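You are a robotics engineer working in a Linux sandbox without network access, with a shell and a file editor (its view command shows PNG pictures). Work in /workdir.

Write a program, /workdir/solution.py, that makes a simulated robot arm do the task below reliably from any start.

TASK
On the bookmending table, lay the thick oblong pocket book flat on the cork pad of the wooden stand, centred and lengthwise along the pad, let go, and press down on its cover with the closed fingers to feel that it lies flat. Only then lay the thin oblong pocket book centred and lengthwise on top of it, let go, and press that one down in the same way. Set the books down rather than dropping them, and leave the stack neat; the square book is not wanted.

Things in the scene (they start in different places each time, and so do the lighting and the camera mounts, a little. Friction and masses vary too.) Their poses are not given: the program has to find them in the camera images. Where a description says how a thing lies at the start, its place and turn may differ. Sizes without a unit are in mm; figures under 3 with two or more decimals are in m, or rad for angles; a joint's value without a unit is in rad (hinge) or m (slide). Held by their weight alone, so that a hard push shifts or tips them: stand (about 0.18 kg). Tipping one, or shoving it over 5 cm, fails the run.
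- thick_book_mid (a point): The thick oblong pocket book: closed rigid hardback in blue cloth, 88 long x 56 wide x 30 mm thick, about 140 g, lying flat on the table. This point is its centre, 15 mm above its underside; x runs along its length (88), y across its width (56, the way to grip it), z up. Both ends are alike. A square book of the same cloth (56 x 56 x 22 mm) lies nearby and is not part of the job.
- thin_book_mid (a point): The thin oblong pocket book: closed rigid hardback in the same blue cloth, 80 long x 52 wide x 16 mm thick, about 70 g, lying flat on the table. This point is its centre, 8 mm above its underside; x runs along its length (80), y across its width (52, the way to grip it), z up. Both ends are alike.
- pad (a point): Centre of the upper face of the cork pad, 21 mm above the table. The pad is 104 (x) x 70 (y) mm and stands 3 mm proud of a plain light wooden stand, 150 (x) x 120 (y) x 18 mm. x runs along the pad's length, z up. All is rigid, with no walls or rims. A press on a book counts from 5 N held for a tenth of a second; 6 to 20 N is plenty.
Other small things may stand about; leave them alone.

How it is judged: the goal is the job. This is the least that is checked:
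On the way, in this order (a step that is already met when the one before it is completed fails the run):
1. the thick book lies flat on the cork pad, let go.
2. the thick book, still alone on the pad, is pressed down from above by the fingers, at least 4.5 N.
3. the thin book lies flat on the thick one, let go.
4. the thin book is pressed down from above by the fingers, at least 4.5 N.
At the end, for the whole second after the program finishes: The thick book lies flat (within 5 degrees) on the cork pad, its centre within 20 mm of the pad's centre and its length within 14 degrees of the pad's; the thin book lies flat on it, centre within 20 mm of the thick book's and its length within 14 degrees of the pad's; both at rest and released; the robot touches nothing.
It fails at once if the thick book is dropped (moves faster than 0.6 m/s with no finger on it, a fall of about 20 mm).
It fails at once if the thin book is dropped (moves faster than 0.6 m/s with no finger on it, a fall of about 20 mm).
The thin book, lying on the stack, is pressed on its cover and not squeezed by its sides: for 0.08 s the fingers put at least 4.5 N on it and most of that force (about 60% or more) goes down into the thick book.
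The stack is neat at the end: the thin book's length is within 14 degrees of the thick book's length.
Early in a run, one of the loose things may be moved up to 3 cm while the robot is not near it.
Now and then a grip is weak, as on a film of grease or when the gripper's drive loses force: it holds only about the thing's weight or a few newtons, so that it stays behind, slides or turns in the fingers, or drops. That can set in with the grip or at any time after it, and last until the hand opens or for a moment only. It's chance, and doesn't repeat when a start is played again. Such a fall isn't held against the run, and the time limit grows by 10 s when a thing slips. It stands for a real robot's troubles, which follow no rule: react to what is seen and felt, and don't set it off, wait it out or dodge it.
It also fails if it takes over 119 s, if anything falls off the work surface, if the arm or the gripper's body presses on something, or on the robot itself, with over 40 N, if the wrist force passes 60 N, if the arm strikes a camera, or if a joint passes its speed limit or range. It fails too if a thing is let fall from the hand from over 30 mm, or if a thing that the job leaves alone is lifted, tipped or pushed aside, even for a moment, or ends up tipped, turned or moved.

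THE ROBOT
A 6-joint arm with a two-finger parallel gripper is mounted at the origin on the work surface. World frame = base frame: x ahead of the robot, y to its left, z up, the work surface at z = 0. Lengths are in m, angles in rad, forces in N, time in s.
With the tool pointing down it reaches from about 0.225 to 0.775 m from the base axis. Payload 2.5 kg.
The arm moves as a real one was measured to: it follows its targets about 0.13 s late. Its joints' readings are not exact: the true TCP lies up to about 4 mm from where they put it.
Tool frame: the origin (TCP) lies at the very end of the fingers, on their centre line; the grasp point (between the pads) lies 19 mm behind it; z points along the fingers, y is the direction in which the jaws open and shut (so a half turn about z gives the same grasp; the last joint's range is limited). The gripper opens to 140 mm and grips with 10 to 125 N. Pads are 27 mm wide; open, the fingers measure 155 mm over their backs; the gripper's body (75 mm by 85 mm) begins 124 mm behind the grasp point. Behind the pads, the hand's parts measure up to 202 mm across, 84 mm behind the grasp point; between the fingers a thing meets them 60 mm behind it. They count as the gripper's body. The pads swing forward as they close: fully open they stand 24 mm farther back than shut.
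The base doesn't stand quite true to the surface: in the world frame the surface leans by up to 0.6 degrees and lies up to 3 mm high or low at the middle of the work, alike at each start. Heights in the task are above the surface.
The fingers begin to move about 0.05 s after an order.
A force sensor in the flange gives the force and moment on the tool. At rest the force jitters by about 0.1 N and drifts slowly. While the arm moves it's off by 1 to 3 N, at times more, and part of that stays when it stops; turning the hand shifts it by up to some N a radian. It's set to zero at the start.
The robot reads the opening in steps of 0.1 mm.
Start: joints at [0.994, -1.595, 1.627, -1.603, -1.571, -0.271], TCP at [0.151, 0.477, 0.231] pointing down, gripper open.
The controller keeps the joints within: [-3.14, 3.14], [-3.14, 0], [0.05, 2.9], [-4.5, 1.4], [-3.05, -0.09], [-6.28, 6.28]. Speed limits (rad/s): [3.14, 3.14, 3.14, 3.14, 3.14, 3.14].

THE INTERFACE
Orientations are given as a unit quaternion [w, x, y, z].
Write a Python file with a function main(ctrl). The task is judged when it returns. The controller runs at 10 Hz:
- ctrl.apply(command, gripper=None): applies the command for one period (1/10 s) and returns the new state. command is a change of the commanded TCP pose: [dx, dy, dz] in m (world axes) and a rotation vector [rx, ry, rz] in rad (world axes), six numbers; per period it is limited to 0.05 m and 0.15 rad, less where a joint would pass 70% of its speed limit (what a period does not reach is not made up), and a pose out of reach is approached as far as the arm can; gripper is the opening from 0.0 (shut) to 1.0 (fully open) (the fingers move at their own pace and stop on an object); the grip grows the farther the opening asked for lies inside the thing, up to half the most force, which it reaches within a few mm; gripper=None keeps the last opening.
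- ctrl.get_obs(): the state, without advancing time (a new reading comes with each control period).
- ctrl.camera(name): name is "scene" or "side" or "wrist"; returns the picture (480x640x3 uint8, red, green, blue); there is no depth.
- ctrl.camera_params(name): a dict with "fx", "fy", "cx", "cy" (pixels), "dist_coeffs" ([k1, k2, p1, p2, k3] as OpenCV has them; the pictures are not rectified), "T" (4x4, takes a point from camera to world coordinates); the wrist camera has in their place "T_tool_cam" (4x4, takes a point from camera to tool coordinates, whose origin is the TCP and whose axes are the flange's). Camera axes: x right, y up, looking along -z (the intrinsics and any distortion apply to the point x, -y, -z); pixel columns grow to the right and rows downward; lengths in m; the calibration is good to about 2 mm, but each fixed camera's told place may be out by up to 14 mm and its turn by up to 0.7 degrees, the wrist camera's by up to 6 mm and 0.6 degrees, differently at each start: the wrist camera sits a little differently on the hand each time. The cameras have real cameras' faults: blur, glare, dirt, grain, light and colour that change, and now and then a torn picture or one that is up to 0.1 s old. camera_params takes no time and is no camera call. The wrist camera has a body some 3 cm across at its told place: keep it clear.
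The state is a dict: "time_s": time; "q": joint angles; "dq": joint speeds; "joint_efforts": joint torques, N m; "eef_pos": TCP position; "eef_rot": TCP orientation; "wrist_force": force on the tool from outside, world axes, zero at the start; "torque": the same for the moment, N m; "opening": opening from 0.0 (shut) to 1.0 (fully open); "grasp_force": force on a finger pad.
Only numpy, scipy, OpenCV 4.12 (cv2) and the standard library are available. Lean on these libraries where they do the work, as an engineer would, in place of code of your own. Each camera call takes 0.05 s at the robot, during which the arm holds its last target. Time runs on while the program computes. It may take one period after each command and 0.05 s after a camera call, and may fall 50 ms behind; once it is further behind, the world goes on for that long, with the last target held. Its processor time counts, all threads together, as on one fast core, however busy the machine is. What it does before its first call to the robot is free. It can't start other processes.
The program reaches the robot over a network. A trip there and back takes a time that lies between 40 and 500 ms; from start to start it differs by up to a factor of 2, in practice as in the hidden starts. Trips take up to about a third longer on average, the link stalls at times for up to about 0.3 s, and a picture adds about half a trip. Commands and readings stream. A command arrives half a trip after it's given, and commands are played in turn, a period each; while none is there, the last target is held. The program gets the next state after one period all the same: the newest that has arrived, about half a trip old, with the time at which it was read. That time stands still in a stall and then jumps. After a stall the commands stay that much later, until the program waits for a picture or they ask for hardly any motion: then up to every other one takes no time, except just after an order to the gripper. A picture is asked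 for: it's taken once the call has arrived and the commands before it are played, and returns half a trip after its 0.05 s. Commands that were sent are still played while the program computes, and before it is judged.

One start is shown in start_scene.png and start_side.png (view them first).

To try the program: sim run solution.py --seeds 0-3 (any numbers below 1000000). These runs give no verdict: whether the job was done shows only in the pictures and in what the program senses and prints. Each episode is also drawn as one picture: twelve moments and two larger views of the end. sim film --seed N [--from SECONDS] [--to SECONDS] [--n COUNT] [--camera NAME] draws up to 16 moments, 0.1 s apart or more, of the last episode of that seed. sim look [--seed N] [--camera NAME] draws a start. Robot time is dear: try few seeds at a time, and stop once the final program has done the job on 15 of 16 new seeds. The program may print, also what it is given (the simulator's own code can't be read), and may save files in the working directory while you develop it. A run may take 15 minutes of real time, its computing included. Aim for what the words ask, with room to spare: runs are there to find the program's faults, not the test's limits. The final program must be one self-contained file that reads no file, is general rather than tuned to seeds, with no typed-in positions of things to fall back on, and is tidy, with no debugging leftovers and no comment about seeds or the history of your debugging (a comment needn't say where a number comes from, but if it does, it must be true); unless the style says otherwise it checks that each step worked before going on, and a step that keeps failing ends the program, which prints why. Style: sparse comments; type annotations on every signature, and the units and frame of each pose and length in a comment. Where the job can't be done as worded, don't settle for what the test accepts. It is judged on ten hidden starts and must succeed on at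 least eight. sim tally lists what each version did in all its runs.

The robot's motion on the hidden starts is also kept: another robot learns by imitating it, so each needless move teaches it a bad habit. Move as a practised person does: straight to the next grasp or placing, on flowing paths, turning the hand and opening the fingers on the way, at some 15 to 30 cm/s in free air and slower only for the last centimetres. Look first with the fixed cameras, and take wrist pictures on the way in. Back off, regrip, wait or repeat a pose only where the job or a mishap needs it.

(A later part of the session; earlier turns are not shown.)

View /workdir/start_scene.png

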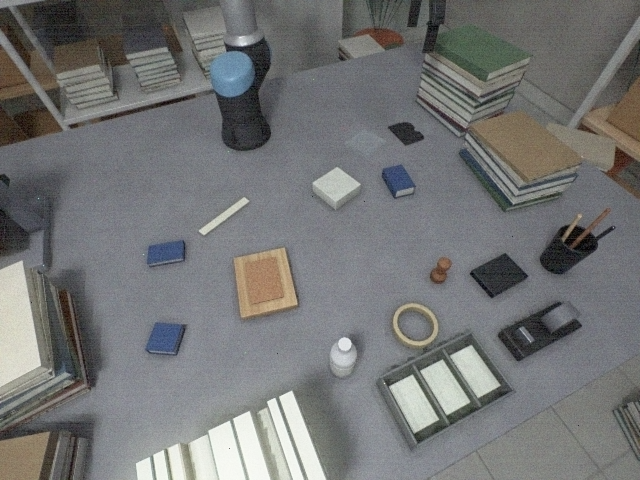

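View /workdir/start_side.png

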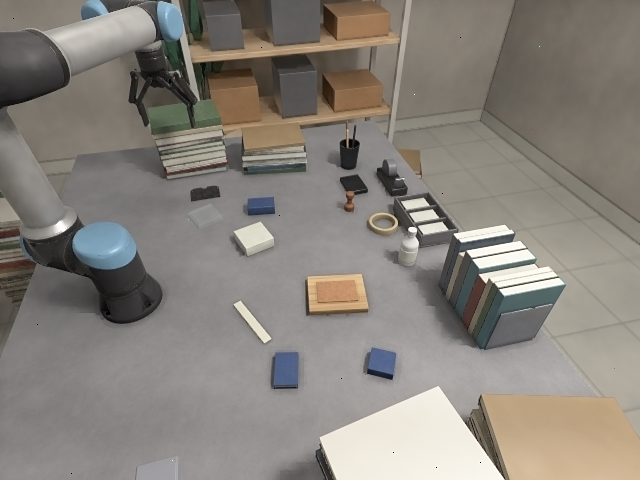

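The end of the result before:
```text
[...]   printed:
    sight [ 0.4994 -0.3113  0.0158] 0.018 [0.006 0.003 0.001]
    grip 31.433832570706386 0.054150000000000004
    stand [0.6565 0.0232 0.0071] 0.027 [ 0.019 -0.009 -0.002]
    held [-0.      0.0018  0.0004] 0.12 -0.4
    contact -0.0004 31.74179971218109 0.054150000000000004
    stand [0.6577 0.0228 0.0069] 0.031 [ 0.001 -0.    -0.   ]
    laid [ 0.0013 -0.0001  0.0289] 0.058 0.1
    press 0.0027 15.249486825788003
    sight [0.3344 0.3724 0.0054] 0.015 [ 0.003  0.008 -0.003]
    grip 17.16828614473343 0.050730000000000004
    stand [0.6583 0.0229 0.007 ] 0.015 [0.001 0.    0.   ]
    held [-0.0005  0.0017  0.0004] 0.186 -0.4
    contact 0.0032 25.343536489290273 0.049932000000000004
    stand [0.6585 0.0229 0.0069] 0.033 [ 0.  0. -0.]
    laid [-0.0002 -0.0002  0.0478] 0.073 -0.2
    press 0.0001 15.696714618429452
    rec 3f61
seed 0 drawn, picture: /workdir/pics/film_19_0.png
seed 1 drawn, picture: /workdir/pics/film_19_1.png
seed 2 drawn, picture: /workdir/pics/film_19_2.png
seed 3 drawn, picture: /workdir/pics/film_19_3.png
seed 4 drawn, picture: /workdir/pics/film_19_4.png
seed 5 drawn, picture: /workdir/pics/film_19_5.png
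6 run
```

View /workdir/pics/film_19_2.png

```bash
cd /workdir; cat > show.py <<'E'
import pickle,sys,numpy as np,cv2
np.set_printoptions(precision=1,suppress=True,linewidth=200)
log,pics=pickle.load(open(f'data/r{sys.argv[1]}.pkl','rb'))
z=231.2; a,b=(int(x) for x in sys.argv[2:4])
for i,(c,g,o) in enumerate(log):
    z+=c[2]*1e3
    for p in pics:
        if p[4]==i and a<=i<b: print('   pic',p[0])
    if a<=i<b: print(i,'%.2f z%.1f v%.0f'%(o['time_s'],z,np.linalg.norm(c[:3])*1e3),g and round(g*140),o['eef_pos']*1e3,o['wrist_force'],'%.1f %.1f'%(o['opening']*140,o['grasp_force']))
E
cat > sheet.py <<'E'
import pickle,sys,numpy as np,cv2
rows=[]
for k in sys.argv[1:]:
    log,pics=pickle.load(open(f'data/r{k}.pkl','rb'))
    t=[p[1][130:370,200:440,::-1] for p in pics if p[0]=='wrist']
    while t:
        rows.append(np.hstack((t+[np.zeros((240,240,3),'u1')]*8)[:8])); t=t[8:]
cv2.imwrite('pics/o.png',np.vstack(rows))
E
python3 sheet.py db25 d488 fa13 cf4f dd46 3f61; python3 show.py fa13 40 230
```

View /workdir/pics/o.png

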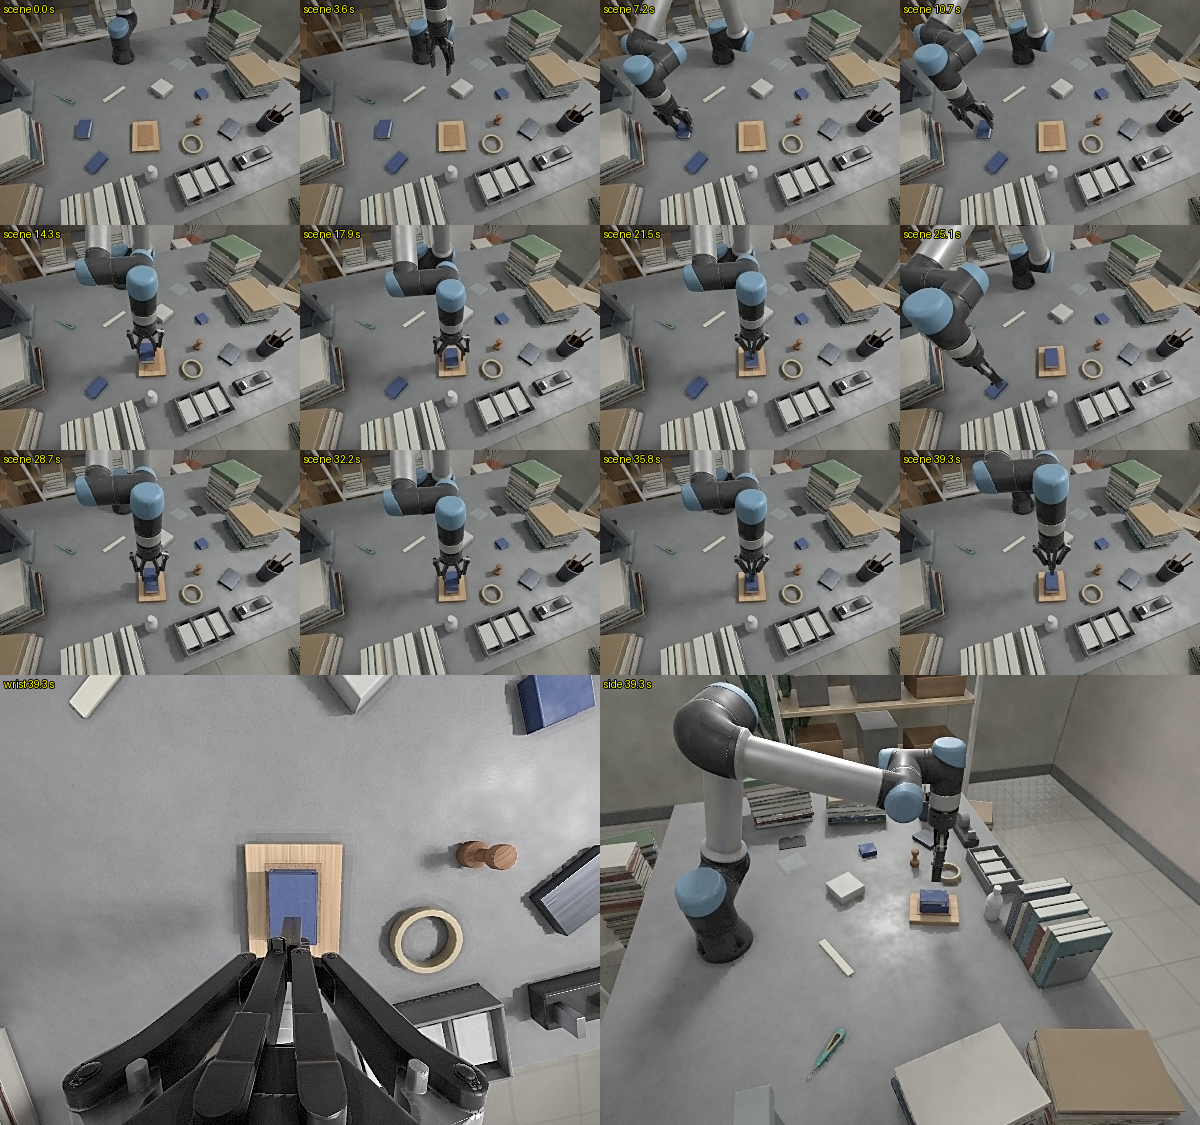

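```text
40 5.72 z98.5 v5 None [ 486.  -298.1  105. ] [-1.4  2.   0.6] 84.0 0.0
41 5.81 z88.2 v11 None [ 486.  -298.1  105. ] [-1.4  2.   0.6] 84.0 0.0
42 5.92 z73.8 v15 None [ 486.1 -298.1  104.9] [-1.6  2.1  0.8] 84.0 0.0
43 6.02 z58.1 v16 None [ 486.2 -298.4  103.9] [-1.2  2.3  0.6] 84.0 0.0
44 6.08 z43.0 v15 None [ 486.4 -298.9  102.2] [-1.5  2.3  1.4] 84.0 0.0
45 6.17 z30.0 v13 None [ 486.9 -300.3   95.8] [-0.3  2.5  1.1] 84.0 0.0
46 6.32 z20.7 v9 None [ 488.  -303.7   79.5] [-0.3  1.7  1. ] 84.0 0.0
47 6.42 z15.5 v5 None [ 488.9 -306.4   63.6] [-0.3  1.   0.1] 84.0 0.0
48 6.53 z13.5 v2 None [ 489.3 -308.1   48.6] [ 0.4  0.4 -0.7] 84.0 0.0
49 6.61 z13.0 v0 None [ 489.5 -308.7   37.4] [-1.1  1.3 -1.6] 84.0 0.0
50 6.71 z13.0 v0 53 [ 489.6 -309.    27.3] [ 1.1  1.5 -1.4] 84.0 0.0
51 6.80 z13.0 v0 53 [ 489.6 -309.1   20.3] [ 1.   1.7 -0.5] 84.0 0.0
52 6.90 z13.0 v0 53 [ 489.6 -309.1   15.8] [-0.8  1.6  0.1] 84.0 0.0
53 7.02 z13.0 v0 53 [ 489.6 -309.1   13.6] [-0.5  1.1  0.8] 81.6 0.0
54 7.11 z13.0 v0 53 [ 489.6 -309.2   13.2] [-4.2 -5.5  3.2] 59.6 1.8
55 7.22 z13.0 v0 53 [ 489.8 -309.3   13.4] [-1.9  3.1  6.6] 54.1 31.6
56 7.31 z14.8 v2 None [ 489.8 -309.3   13.5] [-1.8  3.2  6.9] 54.1 31.5
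57 7.37 z21.7 v7 None [ 489.8 -309.3   13.4] [-0.4  2.   3. ] 54.1 31.6
58 7.51 z35.6 v14 None [ 489.8 -309.3   13.3] [-0.6  2.3  3.9] 54.1 31.7
59 7.60 z54.6 v19 None [ 489.8 -309.3   13.3] [0.2 1.7 2.1] 54.5 25.1
60 7.72 z74.3 v20 None [ 489.5 -309.1   13.9] [-0.2  1.5 -2.9] 54.7 22.2
61 7.82 z89.8 v17 None [ 489.4 -309.    18.2] [-1.4  1.5 -2.6] 54.6 20.4
62 7.91 z99.0 v18 None [ 489.4 -309.    27.1] [-1.4  0.3 -2.6] 54.6 15.2
63 8.03 z102.5 v23 None [ 489.7 -309.1   45.4] [-1.2  1.5 -0.3] 53.0 0.0
64 8.12 z104.5 v14 None [ 490.2 -308.5   62.5] [-0.2  1.4  1.3] 53.0 0.0
65 8.22 z105.4 v6 None [ 492.4 -304.2   80.9] [-1.9 -0.9  0.4] 53.0 0.0
66 8.32 z105.4 v2 84 [ 496.5 -295.1   92.3] [-0.9 -0.1  0.4] 53.0 0.0
67 8.42 z105.3 v9 84 [ 503.9 -279.1   99.4] [ 0.9  0.2 -0.2] 53.0 0.0
68 8.52 z105.2 v16 84 [ 510.7 -263.9  102.9] [-0.7  1.4  0.3] 53.0 0.0
69 8.61 z105.1 v17 84 [ 514.6 -255.1  104.6] [ 0.2  1.7 -0.5] 53.9 0.0
70 8.68 z105.1 v11 84 [ 515.7 -252.5  105.1] [-0.2  2.3  0.3] 69.1 0.0
71 8.79 z105.0 v4 84 [ 514.6 -255.   105.4] [0.7 1.4 0.5] 84.0 0.0
72 8.92 z105.0 v0 84 [ 509.  -267.3  105.3] [-0.2  2.3 -0.7] 84.0 0.0
73 9.03 z105.0 v0 None [ 502.3 -282.6  105.2] [-1.5  0.1 -0.8] 84.0 0.0
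74 9.12 z105.0 v0 None [ 496.9 -294.4  105.1] [-0.2 -0.9 -0.8] 84.0 0.0
75 9.22 z105.0 v0 None [ 494.  -300.6  105. ] [-0.2  1.  -1.2] 84.0 0.0
   pic wrist
76 9.83 z103.7 v1 None [ 492.4 -304.2  105. ] [-0.7  1.6  0.5] 84.0 0.0
77 9.93 z98.4 v5 None [ 492.4 -304.1  105. ] [-0.8  1.7  0.4] 84.0 0.0
78 9.98 z87.7 v11 None [ 492.4 -304.2  105.1] [-0.9  1.7  0.4] 84.0 0.0
79 10.07 z73.1 v15 None [ 492.4 -304.2  105. ] [-0.8  1.5  0.4] 84.0 0.0
80 10.23 z57.1 v16 None [ 492.4 -304.3  103.2] [-0.9  0.8  0.8] 84.0 0.0
81 10.33 z41.9 v15 None [ 492.4 -304.7   98.3] [0.  1.4 0.6] 84.0 0.0
82 10.43 z29.0 v13 None [ 492.2 -305.2   89.6] [-0.6  1.   0.7] 84.0 0.0
83 10.53 z20.1 v9 None [ 491.9 -305.9   76.5] [-0.3  1.8  0.5] 84.0 0.0
84 10.56 z15.3 v5 None [ 491.8 -306.1   71.5] [-0.6  1.3  0.2] 84.0 0.0
85 10.70 z13.5 v2 None [ 491.3 -306.7   50.2] [ 0.4  3.1 -0.2] 84.0 0.0
86 10.82 z13.0 v0 None [ 491.2 -306.9   34.8] [-1.3  0.4 -0.1] 84.0 0.0
87 10.93 z13.0 v0 53 [ 491.  -306.9   24.6] [-0.4  0.6  0.1] 84.0 0.0
88 11.01 z13.0 v0 53 [ 491.  -306.9   18.9] [-0.3  0.6  0.3] 84.0 0.0
89 11.09 z13.0 v0 53 [ 491.  -306.9   15.6] [-0.5  1.7  0.5] 84.0 0.0
90 11.23 z13.0 v0 53 [ 491.  -307.    13.4] [-0.9  1.5  0.5] 76.2 0.0
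91 11.32 z13.0 v0 53 [ 491.1 -307.1   13.2] [-3.4  2.6 14.6] 54.8 21.1
92 11.41 z14.8 v2 None [ 491.3 -307.1   13.5] [-1.7  2.1  6.5] 54.1 31.6
93 11.53 z21.7 v7 None [ 491.3 -307.1   13.4] [-1.8  2.1  6.4] 54.1 31.6
94 11.63 z35.6 v14 None [ 491.3 -307.1   13.4] [-1.9  2.1  6.4] 54.1 31.6
95 11.66 z54.6 v19 None [ 491.3 -307.1   13.4] [-1.9  2.1  6.7] 54.1 31.6
96 11.83 z74.3 v20 None [ 490.9 -306.8   14.6] [-0.1  0.9 -1.8] 54.1 31.4
97 11.91 z89.8 v17 None [ 490.8 -306.8   18.3] [-0.2  1.3 -2.5] 54.1 31.4
98 11.98 z99.0 v18 None [ 490.8 -306.8   25.1] [-1.3  2.1 -1.9] 54.1 31.5
99 12.13 z102.5 v23 None [ 491.1 -306.8   48.2] [ 0.2  1.6 -3.8] 54.1 31.5
100 12.22 z103.0 v26 None [ 491.8 -305.9   65.3] [ 1.1 -0.2 -1.7] 54.1 31.5
101 12.30 z103.0 v27 None [ 493.2 -302.9   78.2] [-0.6  0.1 -1. ] 54.1 31.5
102 12.39 z103.0 v27 None [ 496.9 -294.9   90.4] [-1.2  0.1 -1.1] 54.1 31.5
103 12.53 z103.0 v27 None [ 506.9 -273.3   99.8] [-1.1 -1.3 -1.8] 54.1 31.5
104 12.63 z103.0 v27 None [ 517.7 -249.5  102.2] [-1.2 -1.  -0.7] 54.1 31.5
105 12.73 z103.0 v27 None [ 528.7 -225.5  102.8] [ 1.2  1.  -1.2] 54.1 31.5
106 12.82 z103.0 v27 None [ 538.9 -203.1  102.8] [-0.7  2.8 -1. ] 54.1 31.5
107 12.93 z102.1 v25 None [ 550.1 -178.6  102.9] [-1.8  1.2 -1.8] 54.1 31.5
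108 13.03 z98.0 v20 None [ 561.3 -154.1  102.9] [-1.   1.6 -0.9] 54.1 31.5
109 13.12 z89.6 v14 None [ 572.5 -129.6  102.9] [-0.6  1.4 -0.7] 54.1 31.5
110 13.22 z79.8 v11 None [ 582.7 -107.1  102.9] [-0.6  0.4 -2.2] 54.1 31.5
111 13.33 z72.6 v7 None [595.2 -79.9 102. ] [-0.1  2.  -2.4] 54.1 31.5
112 13.43 z69.6 v3 None [603.3 -61.9  99.1] [-0.7  1.8 -1.3] 54.1 31.5
113 13.52 z69.0 v1 None [609.  -49.   93.2] [-0.4  2.3 -0.9] 54.1 31.5
114 13.62 z69.0 v0 None [612.4 -41.   83.8] [ 0.2  1.3 -1.4] 54.1 31.5
115 13.72 z69.0 v0 None [613.5 -38.4  76.6] [-1.1  1.  -2.4] 54.1 31.5
116 13.82 z69.0 v0 None [613.8 -37.7  71.6] [-0.1  1.  -1.8] 54.1 31.5
   pic wrist
117 14.43 z68.1 v1 None [614.  -37.5  68.9] [-0.3  1.6 -1.8] 54.1 31.5
118 14.60 z64.4 v5 None [614.  -37.5  68.8] [-0.3  1.6 -1.9] 54.1 31.5
119 14.69 z57.4 v9 None [614.  -37.5  68.8] [-0.3  1.7 -1.9] 54.1 31.5
120 14.77 z49.1 v10 None [614.1 -37.4  68.8] [-0.5  1.8 -1.7] 54.1 31.5
121 14.88 z42.6 v7 None [614.4 -36.9  68.2] [-0.9  1.  -1.2] 54.1 31.5
122 14.98 z39.3 v3 None [616.  -34.9  65.7] [-2.1  1.1 -0.6] 54.1 31.5
123 15.10 z38.2 v1 None [619.3 -30.2  59.2] [-2.5  2.2 -0.9] 54.1 31.5
124 15.16 z38.0 v0 None [621.2 -27.5  55. ] [-1.1  2.3 -1.5] 54.1 31.5
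125 15.22 z37.5 v1 None [623.1 -24.6  50.1] [ 0.3  1.8 -1.3] 54.1 31.5
126 15.39 z37.0 v1 None [625.6 -20.7  41. ] [-0.4  1.2 -0.8] 54.1 31.5
127 15.43 z36.5 v1 None [625.8 -20.4  39.9] [-0.3  1.4 -0.9] 54.1 31.5
128 15.60 z36.4 v0 None [626.1 -20.2  38. ] [-1.4  1.8 -0.6] 54.1 31.5
129 15.70 z36.4 v0 None [626.2 -20.2  37.5] [-0.8  1.6 -0.6] 54.1 31.5
130 15.76 z36.0 v0 None [626.1 -20.1  37.2] [-1.1  1.9 -0.9] 54.1 31.5
131 15.82 z35.6 v0 None [626.2 -20.1  36.9] [-1.1  2.2 -1. ] 54.1 31.5
132 15.99 z35.3 v0 None [626.1 -20.1  36.3] [-1.2  2.  -0.6] 54.1 31.5
133 16.04 z34.8 v1 None [626.2 -20.2  36.3] [-1.3  2.  -0.5] 54.1 31.5
134 16.18 z34.7 v0 None [626.2 -20.1  36. ] [-0.8  2.  -0.6] 54.1 31.5
135 16.29 z34.4 v0 None [626.2 -20.1  35.6] [-0.3  1.6 -1. ] 54.1 31.5
136 16.36 z34.1 v0 None [626.2 -20.1  35.4] [-0.4  1.7 -1. ] 54.1 31.5
137 16.47 z33.8 v0 None [626.2 -20.2  35. ] [-0.3  1.4 -1.3] 54.1 31.5
138 16.58 z33.4 v0 None [626.1 -20.1  34.6] [-0.3  1.8 -1. ] 54.1 31.5
139 16.66 z33.1 v0 None [626.2 -20.1  34.5] [-0.   1.8 -1.2] 54.1 31.5
140 16.79 z33.0 v0 None [626.2 -20.1  34.1] [-0.4  1.1 -1.5] 54.1 31.5
141 16.79 z32.5 v0 None [626.2 -20.1  34.1] [-0.4  1.1 -1.5] 54.1 31.5
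142 16.97 z32.5 v0 None [626.2 -20.2  33.7] [-1.6  1.   2.4] 54.1 31.7
143 17.08 z33.7 v1 None [626.4 -20.2  33.7] [-3.   1.8  6.5] 54.1 32.0
144 17.19 z33.7 v0 84 [626.5 -20.2  33.5] [-3.7  1.6  9.4] 54.1 32.3
145 17.29 z33.7 v0 84 [626.7 -20.2  33.5] [-4.   1.9 11.5] 54.1 32.4
146 17.37 z33.7 v0 84 [626.7 -20.3  33.6] [-3.8  2.  11.1] 54.1 32.4
147 17.49 z33.7 v0 84 [626.4 -20.2  33.6] [-0.7  0.8 -0.7] 60.1 0.0
148 17.59 z35.1 v1 None [626.3 -20.2  33.7] [-0.2  1.  -0.3] 83.0 0.0
149 17.68 z40.4 v5 None [626.3 -20.2  33.7] [-0.5  1.1 -0.5] 84.0 0.0
150 17.79 z49.9 v9 None [626.3 -20.2  33.8] [-0.5  1.  -0.2] 84.0 0.0
151 17.89 z59.5 v10 None [626.3 -20.2  33.8] [-0.6  1.2 -0.7] 84.0 0.0
152 17.99 z65.3 v6 None [626.2 -20.2  34.9] [-0.6  1.1 -0.5] 84.0 0.0
153 18.08 z66.9 v2 None [626.1 -20.1  38.2] [-0.7  1.8 -0.2] 84.0 0.0
154 18.19 z67.0 v0 None [626.2 -20.2  46.2] [0.3 1.3 0.1] 84.0 0.0
155 18.27 z67.0 v0 None [626.3 -20.2  53.7] [0.3 1.9 0.2] 84.0 0.0
156 18.35 z67.0 v0 None [626.4 -20.2  59.6] [0.2 1.4 0.1] 84.0 0.0
157 18.50 z67.0 v0 None [626.4 -20.2  65.7] [-0.5  2.5 -0.7] 84.0 0.0
   pic wrist
158 19.15 z66.8 v0 0.0 [626.3 -20.2  67.1] [-0.7  1.8 -0.8] 84.0 0.0
159 19.23 z65.7 v1 0.0 [626.3 -20.2  67. ] [-0.5  1.8 -0.9] 84.0 0.0
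160 19.30 z63.6 v2 0.0 [626.3 -20.2  67. ] [-0.5  1.8 -0.8] 84.0 0.0
161 19.42 z61.0 v3 0.0 [626.3 -20.2  67. ] [-0.6  1.9 -1. ] 84.0 0.0
162 19.51 z59.1 v2 0.0 [626.3 -20.1  66.9] [-0.5  1.9 -1. ] 63.7 0.0
163 19.65 z58.2 v1 0.0 [626.1 -19.9  66. ] [-0.7  1.7 -0.4] 28.3 0.0
164 19.77 z58.0 v0 0.0 [625.5 -19.3  63.8] [0.3 1.2 0.3] 0.6 0.0
165 19.85 z57.5 v1 None [625.  -18.8  62.1] [-1.1  0.9 -0.2] 0.0 0.0
166 19.92 z57.0 v1 None [624.6 -18.4  60.7] [-0.7  2.  -0.7] 0.0 0.0
167 20.02 z56.5 v1 None [624.2 -18.1  59.3] [-0.4  1.4 -0.1] 0.0 0.0
168 20.15 z56.4 v0 None [623.9 -17.7  58.3] [-0.7  1.2 -0.6] 0.0 0.0
169 20.27 z56.4 v0 None [623.9 -17.7  57.8] [-0.9  1.7 -0.7] 0.0 0.0
170 20.37 z56.3 v0 None [623.9 -17.8  57.4] [-1.1  1.2 -0.6] 0.0 0.0
171 20.47 z55.8 v0 None [623.9 -17.7  56.9] [-0.6  1.5 -0.2] 0.0 0.0
172 20.52 z55.3 v1 None [623.9 -17.7  56.6] [-0.7  1.3 -0.5] 0.0 0.0
173 20.61 z55.1 v0 None [623.9 -17.7  56.5] [-0.4  1.4 -0.2] 0.0 0.0
174 20.70 z54.9 v0 None [623.9 -17.7  56.4] [-0.4  1.4 -0.3] 0.0 0.0
175 20.83 z54.9 v0 None [623.9 -17.7  56.1] [-0.7  1.2 -0.2] 0.0 0.0
176 20.96 z54.6 v0 None [623.9 -17.7  55.6] [-0.4  1.3  0. ] 0.0 0.0
177 21.07 z54.1 v1 None [623.9 -17.7  55.2] [-0.5  2.3 -0.1] 0.0 0.0
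178 21.16 z53.7 v0 None [623.9 -17.7  55. ] [-0.5  2.1 -0.3] 0.0 0.0
179 21.23 z53.5 v0 None [623.9 -17.7  54.9] [-0.8  2.2 -0. ] 0.0 0.0
180 21.34 z53.4 v0 None [623.9 -17.7  54.8] [-0.6  2.  -0. ] 0.0 0.0
181 21.43 z53.2 v0 None [623.9 -17.7  54.5] [-0.4  2.1 -0.1] 0.0 0.0
182 21.55 z52.9 v0 None [623.9 -17.7  54. ] [-1.1  2.   2.5] 0.0 1.2
183 21.68 z52.4 v1 None [624.  -17.7  53.9] [-2.3  2.1  5.7] 0.0 2.7
184 21.73 z52.4 v0 None [624.  -17.8  53.9] [-2.6  2.2  6.5] 0.0 3.0
185 21.86 z52.3 v0 None [624.1 -17.7  53.8] [-2.8  1.9  8.3] 0.0 4.0
186 21.97 z52.9 v1 None [624.2 -17.8  53.8] [-3.6  1.7 10.8] 0.0 5.2
187 22.06 z52.9 v0 None [624.3 -17.8  53.7] [-3.7  1.7 13.7] 0.0 6.9
188 22.17 z52.9 v0 None [624.4 -17.8  53.7] [-4.5  2.  15.7] 0.0 7.7
189 22.25 z54.2 v1 None [624.5 -17.8  53.7] [-4.4  2.3 16. ] 0.0 7.8
190 22.35 z59.5 v5 None [624.5 -17.8  53.8] [-2.9  1.9 12.2] 0.0 6.0
191 22.47 z70.2 v11 None [624.4 -17.8  53.8] [-2.   1.6 10.4] 0.0 5.2
192 22.57 z83.9 v14 None [624.4 -17.8  53.8] [-1.5  1.3  9. ] 0.0 4.5
193 22.63 z95.6 v14 None [624.3 -17.8  54. ] [0.7 0.9 2.7] 0.0 1.3
194 22.77 z102.3 v17 80 [623.8 -17.7  57.5] [-0.9  1.2 -0.7] 0.0 0.0
195 22.85 z104.7 v23 80 [623.8 -17.7  63. ] [-1.2  1.8 -2.2] 0.0 0.0
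196 22.97 z105.0 v26 80 [624.1 -18.7  76.1] [-2.2  2.1 -1.7] 0.0 0.0
197 23.07 z105.0 v27 80 [625.1 -23.9  89.2] [-1.2  2.7 -0.7] 4.1 0.0
198 23.13 z105.0 v27 80 [626.  -29.8  94.8] [-1.4  1.6  1.7] 18.2 0.0
199 23.24 z105.0 v27 80 [628.8 -47.1 101.6] [-0.2  1.6 -0.3] 45.3 0.0
200 23.32 z105.0 v27 80 [631.6 -65.4 103.9] [-0.4  3.1  0.1] 66.1 0.0
201 23.45 z105.0 v26 80 [636.5 -97.  104.9] [0.  1.8 1.7] 80.0 0.0
202 23.54 z105.0 v22 80 [ 640.1 -121.3  105. ] [0.2 2.5 0.1] 80.0 0.0
203 23.68 z105.0 v15 80 [ 645.5 -156.8  105.1] [0.4 2.6 0.7] 80.0 0.0
204 23.77 z105.0 v7 80 [ 649.2 -181.2  105.1] [1.1 2.  1.5] 80.0 0.0
205 23.86 z105.0 v1 80 [ 652.9 -205.3  105.1] [1.5 1.  0.7] 80.0 0.0
206 23.98 z105.0 v0 None [ 657.  -233.1  105.1] [-1.4 -0.8 -0.4] 80.0 0.0
207 24.06 z105.0 v0 None [ 659.2 -248.7  105. ] [ 0.4 -0.5  0.3] 80.0 0.0
208 24.14 z105.0 v0 None [ 660.6 -259.1  105. ] [1.7 1.3 0.8] 80.0 0.0
   pic wrist
209 24.73 z103.7 v1 None [ 662.  -268.2  105. ] [ 0.1  0.6 -0.1] 80.0 0.0
210 24.86 z98.5 v5 None [ 662.  -268.2  105. ] [0.1 0.6 0.2] 80.0 0.0
211 24.97 z88.1 v11 None [ 662.  -268.2  105. ] [0.  0.8 0.1] 80.0 0.0
212 25.06 z73.8 v15 None [ 662.  -268.3  104.8] [-0.1  0.8 -0.2] 80.0 0.0
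213 25.06 z58.2 v16 None [ 662.  -268.3  104.8] [-0.1  0.8 -0.2] 80.0 0.0
214 25.28 z42.8 v16 None [ 662.4 -270.2   96.6] [-0.2  1.1 -0. ] 80.0 0.0
215 25.37 z28.8 v14 None [ 662.4 -271.3   90.9] [-0.5  0.7 -0.1] 80.0 0.0
216 25.46 z17.6 v11 None [ 662.9 -272.9   84.6] [-1.2  1.   1.2] 80.0 0.0
217 25.55 z10.5 v7 None [ 663.4 -275.4   73.3] [0.2 0.9 0.8] 80.0 0.0
218 25.67 z7.1 v3 None [ 663.7 -278.9   55.9] [0.1 0.6 0.8] 80.0 0.0
219 25.77 z6.0 v1 None [ 664.  -281.3   41.1] [1.1 0.4 0.6] 80.0 0.0
220 25.88 z5.9 v0 None [ 664.2 -283.1   25.8] [ 0.9  0.3 -0.1] 80.0 0.0
221 25.95 z5.9 v0 49 [ 664.2 -283.6   18.9] [-0.3  0.8  0.1] 80.0 0.0
222 26.05 z5.9 v0 49 [ 664.2 -283.9   11.7] [-0.2  1.  -0. ] 80.0 0.0
223 26.17 z5.9 v0 49 [ 664.2 -283.9    7.5] [ 0.1 -0.1  0.1] 80.0 0.0
224 26.27 z5.9 v0 49 [ 664.2 -284.     6.2] [-0.7  0.3 -0.2] 80.0 0.0
225 26.37 z5.9 v0 49 [ 664.3 -284.     5.9] [-0.6  0.3 -0.6] 59.7 0.0
226 26.37 z5.9 v0 49 [ 664.3 -284.     5.9] [-0.6  0.3 -0.6] 59.7 0.0
227 26.57 z5.9 v0 49 [ 664.5 -284.1    6.2] [-0.4  0.8  2.6] 50.0 28.0
228 26.66 z7.6 v2 None [ 664.5 -284.1    6.2] [-0.7  0.7  2.6] 50.0 28.0
229 26.78 z14.5 v7 None [ 664.5 -284.1    6.2] [-0.7  0.5  2.6] 50.0 28.0
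```

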